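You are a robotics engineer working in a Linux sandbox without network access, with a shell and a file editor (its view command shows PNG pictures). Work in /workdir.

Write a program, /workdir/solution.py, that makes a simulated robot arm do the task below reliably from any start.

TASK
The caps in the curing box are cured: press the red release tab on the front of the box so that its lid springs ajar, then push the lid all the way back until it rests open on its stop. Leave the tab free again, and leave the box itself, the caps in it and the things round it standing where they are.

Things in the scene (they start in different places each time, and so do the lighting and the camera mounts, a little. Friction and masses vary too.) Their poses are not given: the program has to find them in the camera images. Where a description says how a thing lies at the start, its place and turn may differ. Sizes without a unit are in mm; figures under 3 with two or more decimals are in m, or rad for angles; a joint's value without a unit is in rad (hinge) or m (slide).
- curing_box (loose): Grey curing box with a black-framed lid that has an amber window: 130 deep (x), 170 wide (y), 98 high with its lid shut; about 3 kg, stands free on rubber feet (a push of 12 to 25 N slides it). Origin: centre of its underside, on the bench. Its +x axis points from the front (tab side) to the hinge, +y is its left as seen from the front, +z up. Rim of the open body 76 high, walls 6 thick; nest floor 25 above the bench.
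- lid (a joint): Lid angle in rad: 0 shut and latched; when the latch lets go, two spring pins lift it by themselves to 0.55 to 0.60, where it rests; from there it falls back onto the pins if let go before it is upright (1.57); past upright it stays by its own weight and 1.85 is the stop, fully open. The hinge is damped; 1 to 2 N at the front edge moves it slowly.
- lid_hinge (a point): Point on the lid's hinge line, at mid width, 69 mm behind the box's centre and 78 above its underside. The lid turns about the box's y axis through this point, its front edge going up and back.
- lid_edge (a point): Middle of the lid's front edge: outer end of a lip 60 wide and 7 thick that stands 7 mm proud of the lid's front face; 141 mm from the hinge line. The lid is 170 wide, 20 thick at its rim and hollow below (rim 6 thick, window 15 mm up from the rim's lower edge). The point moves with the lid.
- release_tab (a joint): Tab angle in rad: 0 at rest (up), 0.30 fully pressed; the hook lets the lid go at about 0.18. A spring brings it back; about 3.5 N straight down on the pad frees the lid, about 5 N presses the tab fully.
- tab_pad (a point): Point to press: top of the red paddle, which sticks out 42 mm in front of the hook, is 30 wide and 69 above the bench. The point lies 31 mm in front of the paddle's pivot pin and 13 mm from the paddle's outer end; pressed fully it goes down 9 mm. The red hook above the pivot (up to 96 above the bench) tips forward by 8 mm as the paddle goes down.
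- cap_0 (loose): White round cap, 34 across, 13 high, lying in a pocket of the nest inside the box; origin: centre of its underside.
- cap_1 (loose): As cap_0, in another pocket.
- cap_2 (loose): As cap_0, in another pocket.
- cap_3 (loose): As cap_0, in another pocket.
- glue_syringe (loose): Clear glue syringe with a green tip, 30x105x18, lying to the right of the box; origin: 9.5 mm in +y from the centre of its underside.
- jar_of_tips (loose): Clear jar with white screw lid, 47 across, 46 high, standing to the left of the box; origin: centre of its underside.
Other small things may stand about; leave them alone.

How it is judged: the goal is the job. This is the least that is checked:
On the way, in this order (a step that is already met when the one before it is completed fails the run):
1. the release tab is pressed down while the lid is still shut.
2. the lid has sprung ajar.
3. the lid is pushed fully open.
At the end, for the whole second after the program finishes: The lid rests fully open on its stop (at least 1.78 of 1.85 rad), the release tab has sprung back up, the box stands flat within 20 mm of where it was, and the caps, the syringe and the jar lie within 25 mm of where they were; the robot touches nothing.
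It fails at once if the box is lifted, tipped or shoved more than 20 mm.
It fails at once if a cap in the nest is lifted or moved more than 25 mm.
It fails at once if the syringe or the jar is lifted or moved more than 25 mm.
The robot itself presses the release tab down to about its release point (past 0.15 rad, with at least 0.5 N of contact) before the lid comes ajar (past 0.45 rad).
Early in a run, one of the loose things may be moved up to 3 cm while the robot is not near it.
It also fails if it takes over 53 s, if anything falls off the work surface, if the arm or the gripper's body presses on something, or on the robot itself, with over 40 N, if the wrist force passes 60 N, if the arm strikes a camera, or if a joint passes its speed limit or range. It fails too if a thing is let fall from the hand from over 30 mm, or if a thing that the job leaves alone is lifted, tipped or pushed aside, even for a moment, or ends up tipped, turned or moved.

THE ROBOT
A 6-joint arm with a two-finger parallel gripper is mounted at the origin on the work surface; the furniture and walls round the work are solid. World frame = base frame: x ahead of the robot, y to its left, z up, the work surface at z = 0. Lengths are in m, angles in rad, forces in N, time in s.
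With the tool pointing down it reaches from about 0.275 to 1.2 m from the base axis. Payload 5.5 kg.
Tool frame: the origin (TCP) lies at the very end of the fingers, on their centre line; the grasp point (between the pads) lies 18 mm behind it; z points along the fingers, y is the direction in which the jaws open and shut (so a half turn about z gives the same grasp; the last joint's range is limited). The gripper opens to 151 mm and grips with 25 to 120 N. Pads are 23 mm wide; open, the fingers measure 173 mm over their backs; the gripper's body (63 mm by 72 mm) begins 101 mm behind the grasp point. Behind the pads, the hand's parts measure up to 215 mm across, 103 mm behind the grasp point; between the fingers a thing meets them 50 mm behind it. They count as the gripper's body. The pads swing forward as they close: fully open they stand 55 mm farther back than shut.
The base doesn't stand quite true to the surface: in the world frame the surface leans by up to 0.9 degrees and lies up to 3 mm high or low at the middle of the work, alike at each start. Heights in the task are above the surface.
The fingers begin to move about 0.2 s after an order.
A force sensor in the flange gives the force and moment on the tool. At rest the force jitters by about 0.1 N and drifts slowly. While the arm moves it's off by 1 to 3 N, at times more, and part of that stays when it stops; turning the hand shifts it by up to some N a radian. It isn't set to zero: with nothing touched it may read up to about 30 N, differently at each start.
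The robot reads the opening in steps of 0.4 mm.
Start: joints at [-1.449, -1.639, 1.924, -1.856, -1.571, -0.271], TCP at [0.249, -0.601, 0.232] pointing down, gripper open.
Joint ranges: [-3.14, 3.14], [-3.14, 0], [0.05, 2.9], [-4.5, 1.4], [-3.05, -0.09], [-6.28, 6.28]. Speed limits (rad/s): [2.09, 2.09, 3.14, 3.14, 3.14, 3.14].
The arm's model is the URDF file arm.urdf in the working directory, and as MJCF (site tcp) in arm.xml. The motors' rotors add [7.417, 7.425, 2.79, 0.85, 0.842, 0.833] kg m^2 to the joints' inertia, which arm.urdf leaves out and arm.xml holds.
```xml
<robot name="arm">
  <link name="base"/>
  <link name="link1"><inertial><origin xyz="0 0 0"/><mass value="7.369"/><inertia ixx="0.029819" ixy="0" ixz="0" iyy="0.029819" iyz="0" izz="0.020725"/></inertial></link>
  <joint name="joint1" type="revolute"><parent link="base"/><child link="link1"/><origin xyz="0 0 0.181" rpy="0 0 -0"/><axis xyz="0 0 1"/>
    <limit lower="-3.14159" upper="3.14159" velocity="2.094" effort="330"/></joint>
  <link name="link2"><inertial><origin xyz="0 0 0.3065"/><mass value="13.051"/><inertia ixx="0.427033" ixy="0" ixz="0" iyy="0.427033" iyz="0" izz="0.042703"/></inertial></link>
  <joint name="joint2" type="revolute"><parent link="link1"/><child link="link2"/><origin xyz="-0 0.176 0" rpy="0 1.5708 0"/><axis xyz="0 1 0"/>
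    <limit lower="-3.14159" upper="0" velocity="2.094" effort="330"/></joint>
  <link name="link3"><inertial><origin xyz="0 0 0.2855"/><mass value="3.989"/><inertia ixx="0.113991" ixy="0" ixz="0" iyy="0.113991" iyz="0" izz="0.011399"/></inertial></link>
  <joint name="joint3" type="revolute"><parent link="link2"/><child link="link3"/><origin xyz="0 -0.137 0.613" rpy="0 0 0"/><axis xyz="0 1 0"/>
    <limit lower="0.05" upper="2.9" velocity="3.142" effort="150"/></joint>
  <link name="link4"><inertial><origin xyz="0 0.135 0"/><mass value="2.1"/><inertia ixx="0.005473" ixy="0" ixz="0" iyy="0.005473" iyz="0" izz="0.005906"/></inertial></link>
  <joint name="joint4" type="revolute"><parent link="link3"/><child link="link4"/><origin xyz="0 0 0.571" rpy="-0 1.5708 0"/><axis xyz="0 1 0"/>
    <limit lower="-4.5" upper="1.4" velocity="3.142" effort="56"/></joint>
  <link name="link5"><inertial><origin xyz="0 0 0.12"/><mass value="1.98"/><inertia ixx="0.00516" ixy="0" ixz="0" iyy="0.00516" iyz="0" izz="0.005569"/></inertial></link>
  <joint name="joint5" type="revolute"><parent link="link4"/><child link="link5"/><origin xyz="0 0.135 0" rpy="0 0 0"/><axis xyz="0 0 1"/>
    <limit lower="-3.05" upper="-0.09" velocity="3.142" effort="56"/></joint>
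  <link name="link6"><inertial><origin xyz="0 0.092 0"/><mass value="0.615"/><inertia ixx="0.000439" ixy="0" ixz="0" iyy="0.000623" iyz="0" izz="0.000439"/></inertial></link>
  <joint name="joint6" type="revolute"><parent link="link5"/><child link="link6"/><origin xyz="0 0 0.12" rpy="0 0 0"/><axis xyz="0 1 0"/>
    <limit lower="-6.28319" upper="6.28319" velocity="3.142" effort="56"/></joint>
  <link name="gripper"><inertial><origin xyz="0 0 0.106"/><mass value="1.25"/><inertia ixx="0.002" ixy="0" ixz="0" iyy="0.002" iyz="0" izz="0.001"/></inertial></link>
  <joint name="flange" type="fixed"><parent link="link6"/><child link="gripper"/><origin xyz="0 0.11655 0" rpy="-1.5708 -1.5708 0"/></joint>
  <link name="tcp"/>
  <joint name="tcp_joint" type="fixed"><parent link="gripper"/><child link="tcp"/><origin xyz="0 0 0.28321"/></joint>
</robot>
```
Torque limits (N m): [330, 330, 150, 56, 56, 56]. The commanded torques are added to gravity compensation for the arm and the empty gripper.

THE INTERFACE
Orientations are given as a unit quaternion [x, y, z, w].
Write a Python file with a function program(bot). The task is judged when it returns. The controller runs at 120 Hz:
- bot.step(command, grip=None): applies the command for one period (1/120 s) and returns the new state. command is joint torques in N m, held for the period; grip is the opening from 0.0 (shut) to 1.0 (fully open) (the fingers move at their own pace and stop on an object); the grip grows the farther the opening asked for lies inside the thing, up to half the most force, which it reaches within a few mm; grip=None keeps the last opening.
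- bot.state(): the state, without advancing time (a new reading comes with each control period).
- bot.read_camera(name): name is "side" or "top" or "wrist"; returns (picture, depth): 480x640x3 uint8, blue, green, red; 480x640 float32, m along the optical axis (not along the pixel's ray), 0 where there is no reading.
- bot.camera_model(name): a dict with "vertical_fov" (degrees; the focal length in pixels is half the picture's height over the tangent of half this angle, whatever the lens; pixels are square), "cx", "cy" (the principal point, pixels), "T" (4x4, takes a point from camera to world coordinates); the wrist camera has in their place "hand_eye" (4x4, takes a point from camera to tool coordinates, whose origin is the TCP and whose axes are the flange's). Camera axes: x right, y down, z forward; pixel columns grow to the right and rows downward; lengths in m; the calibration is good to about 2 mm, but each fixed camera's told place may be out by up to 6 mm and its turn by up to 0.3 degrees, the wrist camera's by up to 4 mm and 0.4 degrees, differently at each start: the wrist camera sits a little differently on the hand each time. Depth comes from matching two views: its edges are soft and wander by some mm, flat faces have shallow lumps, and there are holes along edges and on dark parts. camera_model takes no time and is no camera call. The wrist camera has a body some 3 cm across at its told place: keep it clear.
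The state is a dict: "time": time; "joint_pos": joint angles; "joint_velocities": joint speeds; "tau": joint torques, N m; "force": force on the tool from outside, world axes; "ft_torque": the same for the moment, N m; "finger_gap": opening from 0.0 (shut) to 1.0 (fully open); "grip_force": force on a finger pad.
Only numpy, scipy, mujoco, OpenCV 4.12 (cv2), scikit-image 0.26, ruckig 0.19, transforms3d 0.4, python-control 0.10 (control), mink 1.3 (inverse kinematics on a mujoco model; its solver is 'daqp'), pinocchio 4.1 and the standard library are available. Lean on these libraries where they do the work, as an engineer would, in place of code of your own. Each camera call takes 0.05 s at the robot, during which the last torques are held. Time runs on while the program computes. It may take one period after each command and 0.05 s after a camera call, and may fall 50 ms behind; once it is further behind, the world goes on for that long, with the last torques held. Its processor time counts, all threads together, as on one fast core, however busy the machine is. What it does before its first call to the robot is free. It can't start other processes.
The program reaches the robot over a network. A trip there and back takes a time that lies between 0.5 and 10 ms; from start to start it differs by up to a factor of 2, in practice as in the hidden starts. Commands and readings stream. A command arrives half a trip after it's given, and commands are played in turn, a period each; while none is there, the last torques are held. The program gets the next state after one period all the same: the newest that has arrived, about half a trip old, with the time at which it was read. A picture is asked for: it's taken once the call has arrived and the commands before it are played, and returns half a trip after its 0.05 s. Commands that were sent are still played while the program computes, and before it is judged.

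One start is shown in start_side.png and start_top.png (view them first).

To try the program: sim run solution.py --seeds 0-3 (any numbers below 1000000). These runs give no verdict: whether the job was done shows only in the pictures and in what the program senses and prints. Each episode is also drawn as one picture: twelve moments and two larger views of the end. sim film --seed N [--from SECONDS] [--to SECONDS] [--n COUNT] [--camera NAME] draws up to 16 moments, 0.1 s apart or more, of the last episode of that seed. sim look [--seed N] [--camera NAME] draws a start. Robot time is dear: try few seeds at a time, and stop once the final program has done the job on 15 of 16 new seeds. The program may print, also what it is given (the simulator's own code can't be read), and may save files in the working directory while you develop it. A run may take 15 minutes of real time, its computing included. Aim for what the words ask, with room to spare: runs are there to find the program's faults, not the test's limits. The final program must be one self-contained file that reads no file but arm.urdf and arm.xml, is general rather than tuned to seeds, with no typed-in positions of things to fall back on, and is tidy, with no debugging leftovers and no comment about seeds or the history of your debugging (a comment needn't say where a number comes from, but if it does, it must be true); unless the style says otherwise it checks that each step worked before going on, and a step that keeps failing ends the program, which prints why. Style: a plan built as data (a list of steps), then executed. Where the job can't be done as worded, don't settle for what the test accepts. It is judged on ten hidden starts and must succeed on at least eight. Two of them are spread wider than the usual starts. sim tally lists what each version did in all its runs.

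View /workdir/start_side.png

View /workdir/start_top.png

```bash
cd /workdir; ls -la; cat arm.xml; sim --help; sim run --help; sim look --help; nproc
```

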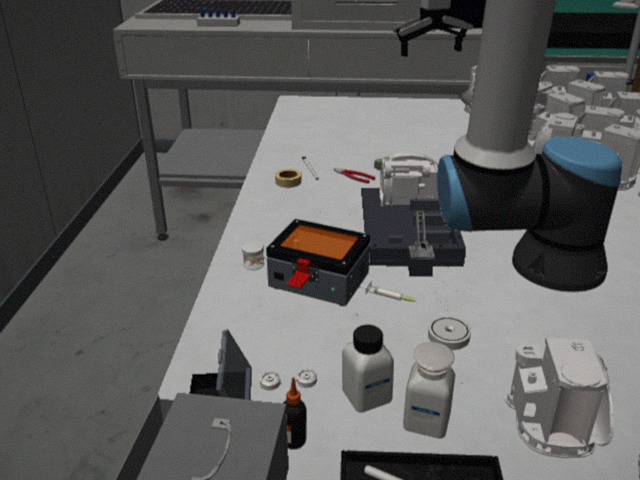

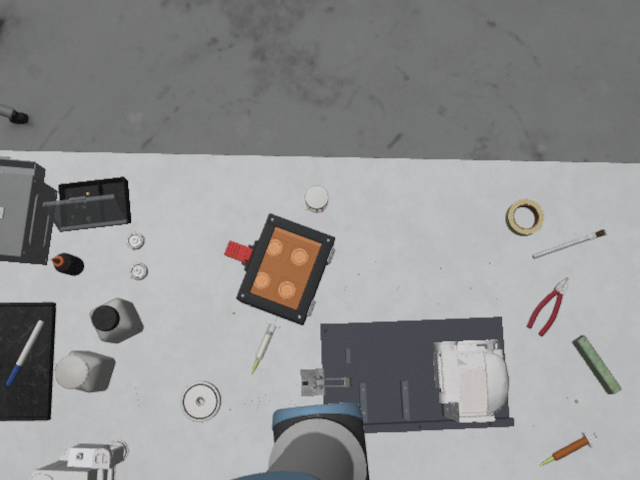

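```text
total 920
drwxr-xr-x  3 agent agent   4096 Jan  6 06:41 .
drwxr-xr-x 23 root  root    4096 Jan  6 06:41 ..
-rw-r--r--  1 agent agent   2863 Jan  1  1970 arm.urdf
-rw-r--r--  1 agent agent   1917 Jan  1  1970 arm.xml
drwxr-xr-x  2 agent agent   4096 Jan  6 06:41 pics
-rw-r--r--  1 agent agent 531132 Jan  1  1970 start_side.png
-rw-r--r--  1 agent agent 386392 Jan  1  1970 start_top.png
<mujoco model="arm">
  <compiler angle="radian" eulerseq="XYZ"/>
  <worldbody>
    <body name="link1" pos="0 0 0.181" euler="0 0 -0">
      <joint name="joint1" axis="0 0 1" range="-3.14159 3.14159" armature="7.42"/>
      <inertial pos="0 0 0" mass="7.369" fullinertia="0.029819 0.029819 0.020725 0 0 0"/>
      <body name="link2" pos="-0 0.176 0" euler="0 1.5708 0">
        <joint name="joint2" axis="0 1 0" range="-3.14159 0" armature="7.43"/>
        <inertial pos="0 0 0.3065" mass="13.051" fullinertia="0.427033 0.427033 0.042703 0 0 0"/>
        <body name="link3" pos="0 -0.137 0.613" euler="0 0 0">
          <joint name="joint3" axis="0 1 0" range="0.05 2.9" armature="2.79"/>
          <inertial pos="0 0 0.2855" mass="3.989" fullinertia="0.113991 0.113991 0.011399 0 0 0"/>
          <body name="link4" pos="0 0 0.571" euler="-0 1.5708 0">
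            <joint name="joint4" axis="0 1 0" range="-4.5 1.4" armature="0.85"/>
            <inertial pos="0 0.135 0" mass="2.1" fullinertia="0.005473 0.005473 0.005906 0 0 0"/>
            <body name="link5" pos="0 0.135 0" euler="0 0 0">
              <joint name="joint5" axis="0 0 1" range="-3.05 -0.09" armature="0.842"/>
              <inertial pos="0 0 0.12" mass="1.98" fullinertia="0.00516 0.00516 0.005569 0 0 0"/>
              <body name="link6" pos="0 0 0.12" euler="0 0 0">
                <joint name="joint6" axis="0 1 0" range="-6.28319 6.28319" armature="0.833"/>
                <inertial pos="0 0.092 0" mass="0.615" fullinertia="0.000439 0.000623 0.000439 0 0 0"/>
                <body name="gripper" pos="0 0.11655 0" euler="-1.5708 -1.5708 0">
                  <inertial pos="0 0 0.106" mass="1.25" diaginertia="0.002 0.002 0.001"/>
                  <site name="tcp" pos="0 0 0.28321"/>
                </body>
              </body>
            </body>
          </body>
        </body>
      </body>
    </body>
  </worldbody>
</mujoco>usage: sim [-h] {run,look,film,tally} ...

positional arguments:
  {run,look,film,tally}

options:
  -h, --help            show this help message and exit
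usage: sim run [-h] [--seeds SEEDS] [--film] program

positional arguments:
  program

options:
  -h, --help     show this help message and exit
  --seeds SEEDS
  --film
usage: sim look [-h] [--seed SEED] [--camera CAMERA]

options:
  -h, --help       show this help message and exit
  --seed SEED
  --camera CAMERA
4
```

```bash
cd /workdir; for s in 1 2 3; do sim look --seed $s; done; sim look --seed 1 --camera wrist; ls pics
```

```text
picture: /workdir/pics/look_1.png
picture: /workdir/pics/look_2.png
picture: /workdir/pics/look_3.png
picture: /workdir/pics/look_4.png
look_1.png
look_2.png
look_3.png
look_4.png
```

View /workdir/pics/look_1.png

View /workdir/pics/look_2.png

View /workdir/pics/look_3.png

View /workdir/pics/look_4.png

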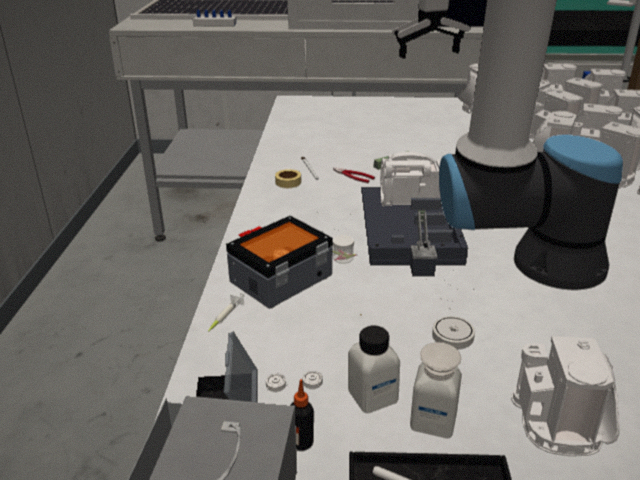

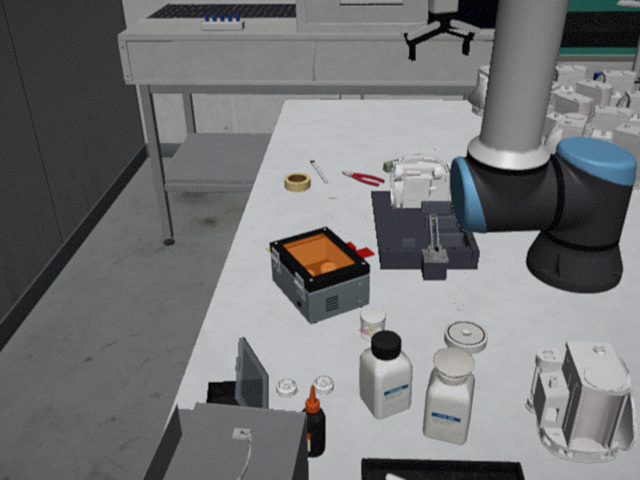

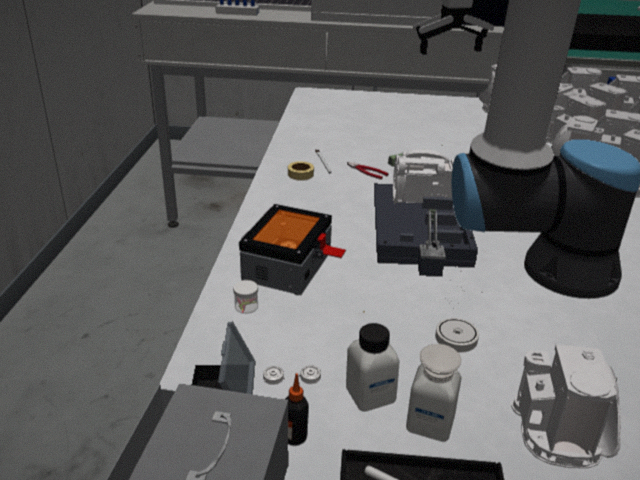

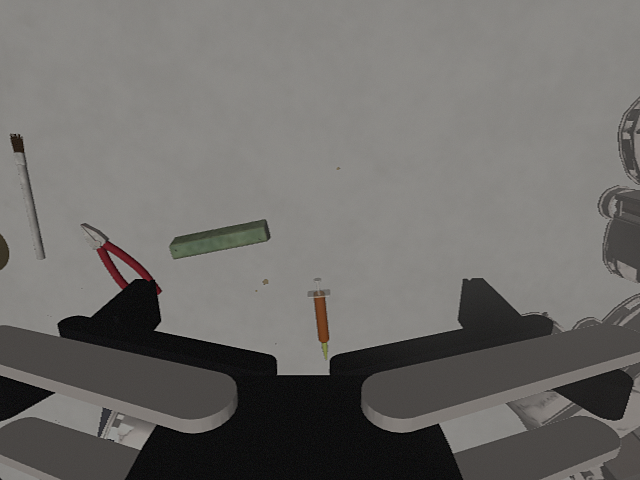

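```bash
cd /workdir; mkdir -p data; cat > probe.py <<'E'
import numpy as np, pickle, time, os
def program(bot):
    out={}
    s=bot.state(); print(s)
    for c in ("top","side","wrist"):
        out[c]=(bot.read_camera(c),bot.camera_model(c))
        print(c,bot.camera_model(c))
    out['state']=bot.state()
    pickle.dump(out,open('data/p%d.pkl'%len(os.listdir('data')),'wb'))
E
sim run probe.py --seeds 1-4; ls data
```

```text
seed 1: ran (1.47 s)
  peaks (forces smoothed over 0.04 s; joint_speed as a share of its limit): {'wrist_N': 0.51, 'joint_speed': 0.0}
  printed:
    {'time': 0.0, 'joint_pos': array([-1.44900201, -1.63832803,  1.92515465, -1.85599393, -1.57080011,
           -0.27099877]), 'joint_velocities': array([-0.00057843,  0.00060339, -0.0026612 , -0.00014362,  0.00333453,
            0.00257413]), 'tau': array([ 2.92052753e-01, -4.07433662e+01, -4.71218878e+01, -4.51903942e+00,
            2.11761576e-02,  7.92104082e-03]), 'force': array([ 0.50942022, -4.26842826, -1.80390226]), 'ft_torque': array([0.02282902, 0.01035155, 0.00682988]), 'grip_force': 0.0, 'finger_gap': 1.0008355437665784}
    top {'vertical_fov': 36.878508710665216, 'cx': 324.8326073724798, 'cy': 247.92408333364259, 'T': array([[-0.01919237, -0.99478919,  0.10013051,  0.37009626],
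           [-0.99978178,  0.01826898, -0.01013069,  0.04444506],
           [ 0.00824862, -0.10030309, -0.99492274,  1.37829091],
           [ 0.        ,  0.        ,  0.        ,  1.        ]])}
    side {'vertical_fov': 40.837905748096226, 'cx': 318.42952949762076, 'cy': 233.23556770762949, 'T': array([[-0.99808161, -0.02857222,  0.05492475,  0.43705224],
           [-0.0618489 ,  0.50019624, -0.86370043,  1.18449733],
           [-0.00279532, -0.86544056, -0.50100382,  0.74815436],
           [ 0.        ,  0.        ,  0.        ,  1.        ]])}
    wrist {'vertical_fov': 65.71400783318596, 'cx': 319.92967865230787, 'cy': 241.43149198853615, 'hand_eye': array([[ 3.16989954e-06, -9.49629802e-01, -3.13373961e-01,
             8.43741107e-02],
           [ 9.99999942e-01, -1.03545816e-04,  3.23894467e-04,
             3.96885612e-03],
           [-3.40028401e-04, -3.13373944e-01,  9.49629747e-01,
            -2.23616368e-01],
           [ 0.00000000e+00,  0.00000000e+00,  0.00000000e+00,
             1.00000000e+00]])}
seed 2: ran (1.47 s)
  peaks (forces smoothed over 0.04 s; joint_speed as a share of its limit): {'wrist_N': 0.51, 'joint_speed': 0.0}
  printed:
    {'time': 0.0, 'joint_pos': array([-1.44899832, -1.63832793,  1.92515642, -1.85599145, -1.57080309,
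           -0.27099657]), 'joint_velocities': array([-0.00096086, -0.00131135,  0.00190785,  0.00109052,  0.00184853,
           -0.00235679]), 'tau': array([ 2.90248122e-01, -4.07508254e+01, -4.71264066e+01, -4.52046480e+00,
            1.25930882e-02, -6.05462762e-03]), 'force': array([-0.18178353, -1.38861111, -6.05443717]), 'ft_torque': array([ 0.03785889, -0.08810012,  0.02118859]), 'grip_force': 0.0, 'finger_gap': 1.0008355437665784}
    top {'vertical_fov': 36.878508710665216, 'cx': 324.8326073724798, 'cy': 247.92408333364259, 'T': array([[-2.92661193e-02, -9.92228812e-01,  1.20935842e-01,
             3.56484350e-01],
           [-9.99567648e-01,  2.93935943e-02, -7.30096937e-04,
             3.70235837e-02],
           [-2.83031588e-03, -1.20904923e-01, -9.92660057e-01,
             1.40724146e+00],
           [ 0.00000000e+00,  0.00000000e+00,  0.00000000e+00,
             1.00000000e+00]])}
    side {'vertical_fov': 40.837905748096226, 'cx': 318.42952949762076, 'cy': 233.23556770762949, 'T': array([[-0.99701304, -0.02238277,  0.07391896,  0.44211156],
           [-0.0751755 ,  0.50070706, -0.86234627,  1.17942716],
           [-0.01771004, -0.86532737, -0.5008941 ,  0.74323911],
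           [ 0.        ,  0.        ,  0.        ,  1.        ]])}
    wrist {'vertical_fov': 65.71400783318596, 'cx': 319.92967865230787, 'cy': 241.43149198853615, 'hand_eye': array([[ 3.16989954e-06, -9.49629802e-01, -3.13373961e-01,
             8.43797304e-02],
           [ 9.99999942e-01, -1.03545816e-04,  3.23894467e-04,
             3.97019631e-03],
           [-3.40028401e-04, -3.13373944e-01,  9.49629747e-01,
            -2.23610833e-01],
           [ 0.00000000e+00,  0.00000000e+00,  0.00000000e+00,
             1.00000000e+00]])}
seed 3: ran (1.46 s)
  peaks (forces smoothed over 0.04 s; joint_speed as a share of its limit): {'wrist_N': 0.5, 'joint_speed': 0.0}
  printed:
    {'time': 0.0, 'joint_pos': array([-1.44900098, -1.63832843,  1.92515368, -1.85599177, -1.57079642,
           -0.27100021]), 'joint_velocities': array([-0.00146592,  0.00159507,  0.00029325,  0.00170099, -0.00061557,
           -0.0016366 ]), 'tau': array([ 2.83165653e-01, -4.07633575e+01, -4.71283130e+01, -4.51097119e+00,
            1.65862471e-02, -1.17262262e-03]), 'force': array([2.05805709, 0.18708281, 0.57377411]), 'ft_torque': array([-0.01397168, -0.02534752,  0.02588947]), 'grip_force': 0.0, 'finger_gap': 1.0008355437665784}
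    top {'vertical_fov': 36.878508710665216, 'cx': 324.8326073724798, 'cy': 247.92408333364259, 'T': array([[-1.24542278e-02, -9.94119232e-01,  1.07572505e-01,
             3.71714115e-01],
           [-9.99922353e-01,  1.24276990e-02, -9.17020053e-04,
             3.65792296e-02],
           [-4.25251438e-04, -1.07575573e-01, -9.94196819e-01,
             1.40209867e+00],
           [ 0.00000000e+00,  0.00000000e+00,  0.00000000e+00,
             1.00000000e+00]])}
    side {'vertical_fov': 40.837905748096226, 'cx': 318.42952949762076, 'cy': 233.23556770762949, 'T': array([[-0.99351732, -0.07948971,  0.08126941,  0.4190511 ],
           [-0.11024611,  0.49931163, -0.85937983,  1.17695883],
           [ 0.02773309, -0.86276838, -0.50483819,  0.74003703],
           [ 0.        ,  0.        ,  0.        ,  1.        ]])}
    wrist {'vertical_fov': 65.71400783318596, 'cx': 319.92967865230787, 'cy': 241.43149198853615, 'hand_eye': array([[ 3.16989954e-06, -9.49629802e-01, -3.13373961e-01,
             8.43759988e-02],
           [ 9.99999942e-01, -1.03545816e-04,  3.23894467e-04,
             3.96802323e-03],
           [-3.40028401e-04, -3.13373944e-01,  9.49629747e-01,
            -2.23617916e-01],
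           [ 0.00000000e+00,  0.00000000e+00,  0.00000000e+00,
             1.00000000e+00]])}
seed 4: ran (1.47 s)
  peaks (forces smoothed over 0.04 s; joint_speed as a share of its limit): {'wrist_N': 0.51, 'joint_speed': 0.0}
  printed:
    {'time': 0.0, 'joint_pos': array([-1.44900137, -1.63832791,  1.92515564, -1.85598957, -1.57079954,
           -0.2710004 ]), 'joint_velocities': array([-0.00032642,  0.00078899, -0.00091467, -0.0013849 , -0.0014252 ,
            0.00062773]), 'tau': array([ 2.88772368e-01, -4.07573910e+01, -4.71283509e+01, -4.51710907e+00,
            5.02535512e-03, -4.58974713e-03]), 'force': array([-5.34359147, -0.62464121, -1.51420492]), 'ft_torque': array([-0.02620459,  0.14377413,  0.05708329]), 'grip_force': 0.0, 'finger_gap': 1.0008355437665784}
    top {'vertical_fov': 36.878508710665216, 'cx': 324.8326073724798, 'cy': 247.92408333364259, 'T': array([[-0.03220823, -0.99129058,  0.12769341,  0.37196663],
           [-0.99945512,  0.03102089, -0.01127673,  0.04363055],
           [ 0.00721735, -0.12798704, -0.99174958,  1.37481276],
           [ 0.        ,  0.        ,  0.        ,  1.        ]])}
    side {'vertical_fov': 40.837905748096226, 'cx': 318.42952949762076, 'cy': 233.23556770762949, 'T': array([[-0.99369849, -0.07784163,  0.08064734,  0.42702211],
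           [-0.10836591,  0.4833624 , -0.8686873 ,  1.18578278],
           [ 0.02863815, -0.87195268, -0.48875186,  0.74931172],
           [ 0.        ,  0.        ,  0.        ,  1.        ]])}
    wrist {'vertical_fov': 65.71400783318596, 'cx': 319.92967865230787, 'cy': 241.43149198853615, 'hand_eye': array([[ 3.16989954e-06, -9.49629802e-01, -3.13373961e-01,
             8.43720947e-02],
           [ 9.99999942e-01, -1.03545816e-04,  3.23894467e-04,
             3.96914065e-03],
           [-3.40028401e-04, -3.13373944e-01,  9.49629747e-01,
            -2.23616298e-01],
           [ 0.00000000e+00,  0.00000000e+00,  0.00000000e+00,
             1.00000000e+00]])}
4 run
p0.pkl
p1.pkl
p2.pkl
p3.pkl
```

```bash
cd /workdir; cat > viz.py <<'E'
import numpy as np, pickle, cv2
def cloud(d,m,T):
    f=240/np.tan(np.radians(m['vertical_fov'])/2)
    v,u=np.mgrid[:480,:640]
    P=np.stack([(u-m['cx'])/f*d,(v-m['cy'])/f*d,d],-1)
    return P@T[:3,:3].T+T[:3,3]
if __name__=='__main__':
  rows=[]
  for i in range(4):
    o=pickle.load(open(f'data/p{i}.pkl','rb'))
    (im,d),m=o['top']
    P=cloud(d,m,m['T'])
    z=cv2.applyColorMap(np.clip((P[...,2]+.02)/.16*255,0,255).astype(np.uint8),cv2.COLORMAP_TURBO); z[d==0]=0
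    rows.append(cv2.resize(np.vstack([im[150:390,170:410],z[150:390,170:410]]),None,fx=1.8,fy=1.8,interpolation=cv2.INTER_NEAREST))
    (im,d),m=o['side']
    P=cloud(d,m,m['T'])
    if i==0:
      for name,(u,v) in dict(bottle=(373,335),bottle2=(440,355),phone=(230,337),glue=(300,385),housing=(410,160),box=(230,430),hous2=(575,350),fix=(423,215)).items(): print(name,P[v,u].round(3))
  cv2.imwrite('v.png',np.hstack(rows))
E
python3 viz.py
```

View /workdir/v.png

```text
bottle [0.404 0.419 0.127]
bottle2 [0.309 0.464 0.139]
phone [0.419 1.177 0.74 ]
glue [0.51  0.439 0.032]
housing [ 0.344 -0.194  0.147]
box [0.572 0.631 0.131]
hous2 [0.105 0.4   0.119]
fix [ 0.302 -0.166  0.023]
```

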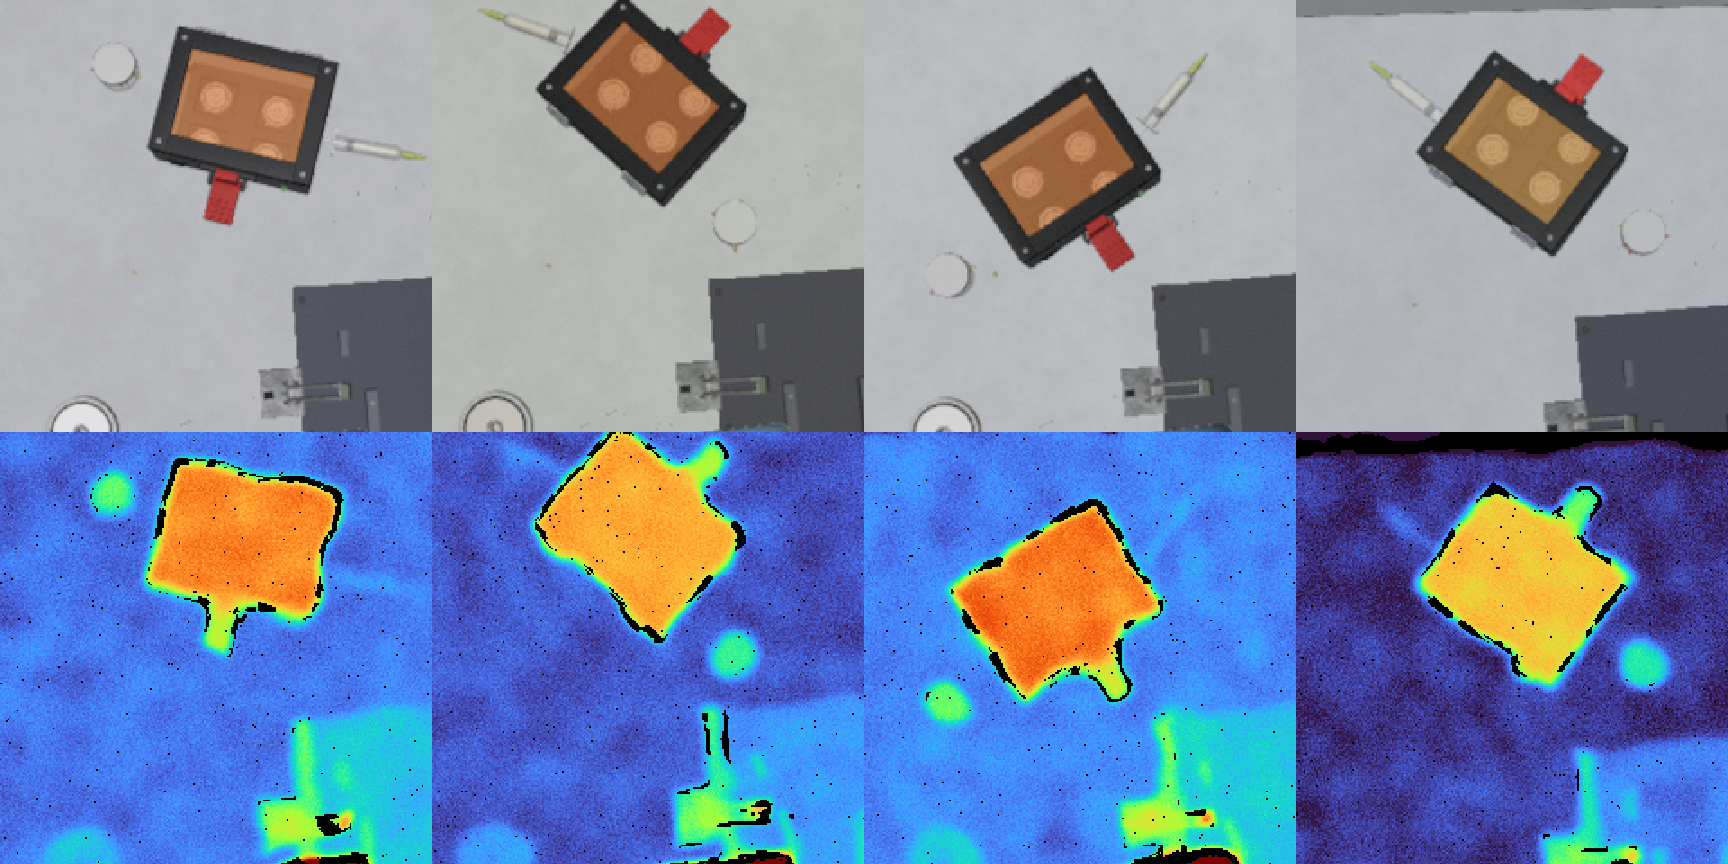

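```bash
cd /workdir; cat > base.py <<'E'
import cv2
import mink
import mujoco
import numpy as np
from ruckig import InputParameter, Ruckig, Trajectory
from scipy.interpolate import CubicSpline
from scipy.spatial.transform import Rotation, Slerp

DT = 1 / 120
class StepFailed(Exception): pass

def transform(rotation, position):
    T = np.eye(4)
    T[:3, :3], T[:3, 3] = rotation, position
    return T

def apply(T, points):
    return np.asarray(points) @ T[:3, :3].T + T[:3, 3]

def timing(length, speed, acceleration):
    request = InputParameter(1)
    request.current_position, request.target_position = [0.0], [length]
    request.max_velocity, request.max_acceleration = [speed], [acceleration]
    request.max_jerk = [6 * acceleration]
    trajectory = Trajectory(1)
    Ruckig(1).calculate(request, trajectory)
    return trajectory

class Arm:
    KP, KD, KI = 400.0, 34.0, 1800.0
    def __init__(self, bot):
        self.bot = bot
        self.model = mujoco.MjModel.from_xml_path("arm.xml")
        self.data = mujoco.MjData(self.model)
        self.config = mink.Configuration(self.model)
        self.task = mink.FrameTask("tcp", "site", position_cost=1.0, orientation_cost=0.5)
        self.state = bot.state()
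        self.q = np.array(self.state["joint_pos"])
        self.integral = np.zeros(6)
        self.log=[]
    def fk(self, q):
        self.config.update(q)
        return self.config.get_transform_frame_to_world("tcp", "site").as_matrix()
    def ik(self, pose, seed):
        self.config.update(seed)
        self.task.set_target(mink.SE3.from_matrix(pose))
        for _ in range(40):
            if np.linalg.norm(self.task.compute_error(self.config)) < 2e-5:
                return self.config.q.copy()
            step = mink.solve_ik(self.config, [self.task], 1.0, "daqp", damping=1e-6)
            self.config.integrate_inplace(step / max(1.0, np.abs(step).max() / 0.4), 1.0)
        raise StepFailed("pose out of reach")
    def servo(self, q, qd=np.zeros(6), qdd=np.zeros(6), grip=None):
        s=self.state
        error = q - s["joint_pos"]
        self.integral += error*DT
        self.data.qpos[:], self.data.qvel[:] = s["joint_pos"], qd
        mujoco.mj_forward(self.model, self.data)
        M=np.zeros((6,6)); mujoco.mj_fullM(self.model, self.data, M) if False else None
        acc = qdd + self.KP*error + self.KD*(qd - s["joint_velocities"]) + self.KI*self.integral
        tau=np.zeros(6); mujoco.mj_mulM(self.model,self.data,tau,acc)
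        tau+=self.data.qfrc_bias
        self.q=q
        self.state=self.bot.step(tau,grip)
        self.log.append(np.r_[s['time'],q,qd,s['joint_pos'],s['joint_velocities'],tau,s['force'],s['finger_gap']])
    def hold(self,t,grip=None):
        for _ in range(round(t/DT)): self.servo(self.q,grip=grip)
    def run(self,spline,length,speed,acc):
        tr=timing(length,speed,acc)
        for t in np.arange(DT,tr.duration+DT,DT):
            (s,),(v,),(a,)=tr.at_time(min(t,tr.duration))
            self.servo(spline(s),spline(s,1)*v,spline(s,2)*v*v+spline(s,1)*a)
    def move_joints(self,q):
        L=np.abs(q-self.q).max()
        self.run(CubicSpline([0,L],[self.q,q]),L,1.1,2.0)
    def line(self,pose,speed,acc=0.5):
        a=self.fk(self.q); L=np.linalg.norm(pose[:3,3]-a[:3,3]); u=np.linspace(0,1,6)
        Rs=Slerp([0,1],Rotation.from_matrix([a[:3,:3],pose[:3,:3]]))(u).as_matrix()
        qs=[self.q]
        for k in range(1,6): qs.append(self.ik(transform(Rs[k],a[:3,3]+u[k]*(pose[:3,3]-a[:3,3])),qs[-1]))
        self.run(CubicSpline(u*L,qs),L,speed,acc)

def find_box(image,depth,m,T):
    f=240/np.tan(np.radians(m['vertical_fov'])/2)
    def rays(u,v): return np.stack([(u-m['cx'])/f,(v-m['cy'])/f,np.ones(len(u))],-1)@T[:3,:3].T
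    def onplane(u,v,z):
        r=rays(u,v); return T[:3,3]+r*((z-T[2,3])/r[:,2:])
    h,s,val=cv2.split(cv2.cvtColor(cv2.GaussianBlur(image,(3,3),0),cv2.COLOR_BGR2HSV))
    amber=((h>=6)&(h<=30)&(s>60)&(val>60)).astype(np.uint8)
    red=((h<6)|(h>170))&(s>120)&(val>50)
    n,lab,st,_=cv2.connectedComponentsWithStats(cv2.morphologyEx(amber,cv2.MORPH_OPEN,np.ones((3,3))))
    k=1+np.argmax(st[1:,4])
    v,u=np.nonzero(lab==k); d=depth[v,u]
    z=np.median((T[2,3]+rays(u,v)[:,2]*d)[d>0])
    P=onplane(u,v,0.096)[:,:2]
    c,size,ang=cv2.minAreaRect(P.astype(np.float32)*1000)
    c=np.array(c)/1000
    yaw=np.radians(ang)+(np.pi/2 if size[0]>size[1] else 0)
    v,u=np.nonzero(red); R=onplane(u,v,0.069)[:,:2]-c
    ax=np.array([np.cos(yaw),np.sin(yaw)]); ay=np.array([-ax[1],ax[0]])
    x,y=R@ax,R@ay; ok=(abs(y)<.03)&(abs(x)>.06)&(abs(x)<.14)
    if np.median(x[ok])>0: yaw+=np.pi; x=-x; y=-y
    print('box',c.round(4),'yaw',round(np.degrees(yaw)%360,2),'z',round(z,4),'size',np.round(size,1),'red x',np.percentile(x[ok],[1,99]).round(4),'y',np.percentile(y[ok],[2,98]).round(4))
    return transform(Rotation.from_euler('z',yaw).as_matrix(),[*c,0])
E
python3 - <<'E'
import pickle,sys
sys.path.insert(0,'.')
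from base import *
print(mujoco.__version__)
for i in range(4):
    o=pickle.load(open(f'data/p{i}.pkl','rb')); (im,d),m=o['top']; find_box(im,d,m,m['T'])
E
sed -i 's/        self.config = mink/        self.model.opt.gravity[:] = 0\n        self.config = mink/' base.py
cat base.py > probe.py; cat >> probe.py <<'E'
import pickle,os
def program(bot):
    arm=Arm(bot); out={}
    m=bot.camera_model('top'); B=find_box(*bot.read_camera('top'),m,m['T'])
    arm.hold(0.05,0.0)
    p=arm.fk(arm.q); p[2,3]=0.30; arm.line(p,0.2)
    down=np.diag([-1.,1,-1])
    look=B@transform(down,[0.04,0,0.28])
    seed=arm.q.copy(); seed[0]=np.arctan2(look[1,3],look[0,3])-0.3
    mid=arm.fk(seed); mid[:3,3]=look[:3,3]; seed=arm.ik(mid,seed)
    seed[5]+=Rotation.from_matrix(mid[:3,:3].T@look[:3,:3]).as_rotvec()[2]
    arm.move_joints(arm.ik(look,seed)); arm.hold(.4)
    w=bot.camera_model('wrist')
    def shot(name):
        im,d=bot.read_camera('wrist'); T=arm.fk(arm.state['joint_pos'])@w['hand_eye']
        out[name]=(im,d,w,T,arm.fk(arm.state['joint_pos'])); out[name+'side']=bot.read_camera('side')[0]; return find_box(im,d,w,T)
    B=shot('a')
    q0=arm.q.copy()
    look2=B@transform(down@np.diag([-1.,-1,1]),[-0.085,0,0.28])
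    seed=arm.q.copy(); seed[5]+=np.pi*(-1 if seed[5]>0 else 1)
    arm.move_joints(arm.ik(look2,seed)); arm.hold(.4); shot('b')
    arm.move_joints(q0)
    arm.line(B@transform(down,[-0.115,0,0.28]),.2)
    arm.line(B@transform(down,[-0.115,0,0.11]),.2); arm.hold(.4); shot('c')
    arm.line(B@transform(down,[-0.115,0,0.09]),.012); arm.hold(.4)
    out['log']=np.array(arm.log); out['B']=B
    pickle.dump(out,open('data/h%d.pkl'%len(os.listdir('data')),'wb'))
E
sim run probe.py --seeds 3; ls data pics
```

```text
3.10.0
box [0.5876 0.0717] yaw 346.1 z 0.0986 size [133.  94.] red x [-0.119  -0.0664] y [-0.0134  0.0132]
box [0.5812 0.1006] yaw 137.0 z 0.091 size [132.9  94.1] red x [-0.118  -0.0715] y [-0.0135  0.0138]
box [0.5321 0.1244] yaw 32.5 z 0.1012 size [ 94.5 133.9] red x [-0.1186 -0.0662] y [-0.0126  0.0135]
box [0.5658 0.0816] yaw 141.89 z 0.0841 size [132.5  93.6] red x [-0.1175 -0.0718] y [-0.0129  0.0138]
seed 3: stopped at 2.69 s: the arm or the gripper's body pressed on something with over 40 N (arm forearm on air_hose_c0) (2.69 s)
  peaks (forces smoothed over 0.04 s; joint_speed as a share of its limit): {'wrist_N': 2.46, 'joint_speed': 0.35}
  printed:
    box [0.5876 0.0717] yaw 346.1 z 0.0986 size [133.  94.] red x [-0.119  -0.0664] y [-0.0134  0.0132]
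seed 3 drawn, picture: /workdir/pics/film_5_3.png
1 run
data:
p0.pkl
p1.pkl
p2.pkl
p3.pkl

pics:
film_5_3.png
look_1.png
look_2.png
look_3.png
look_4.png
```

View /workdir/pics/film_5_3.png

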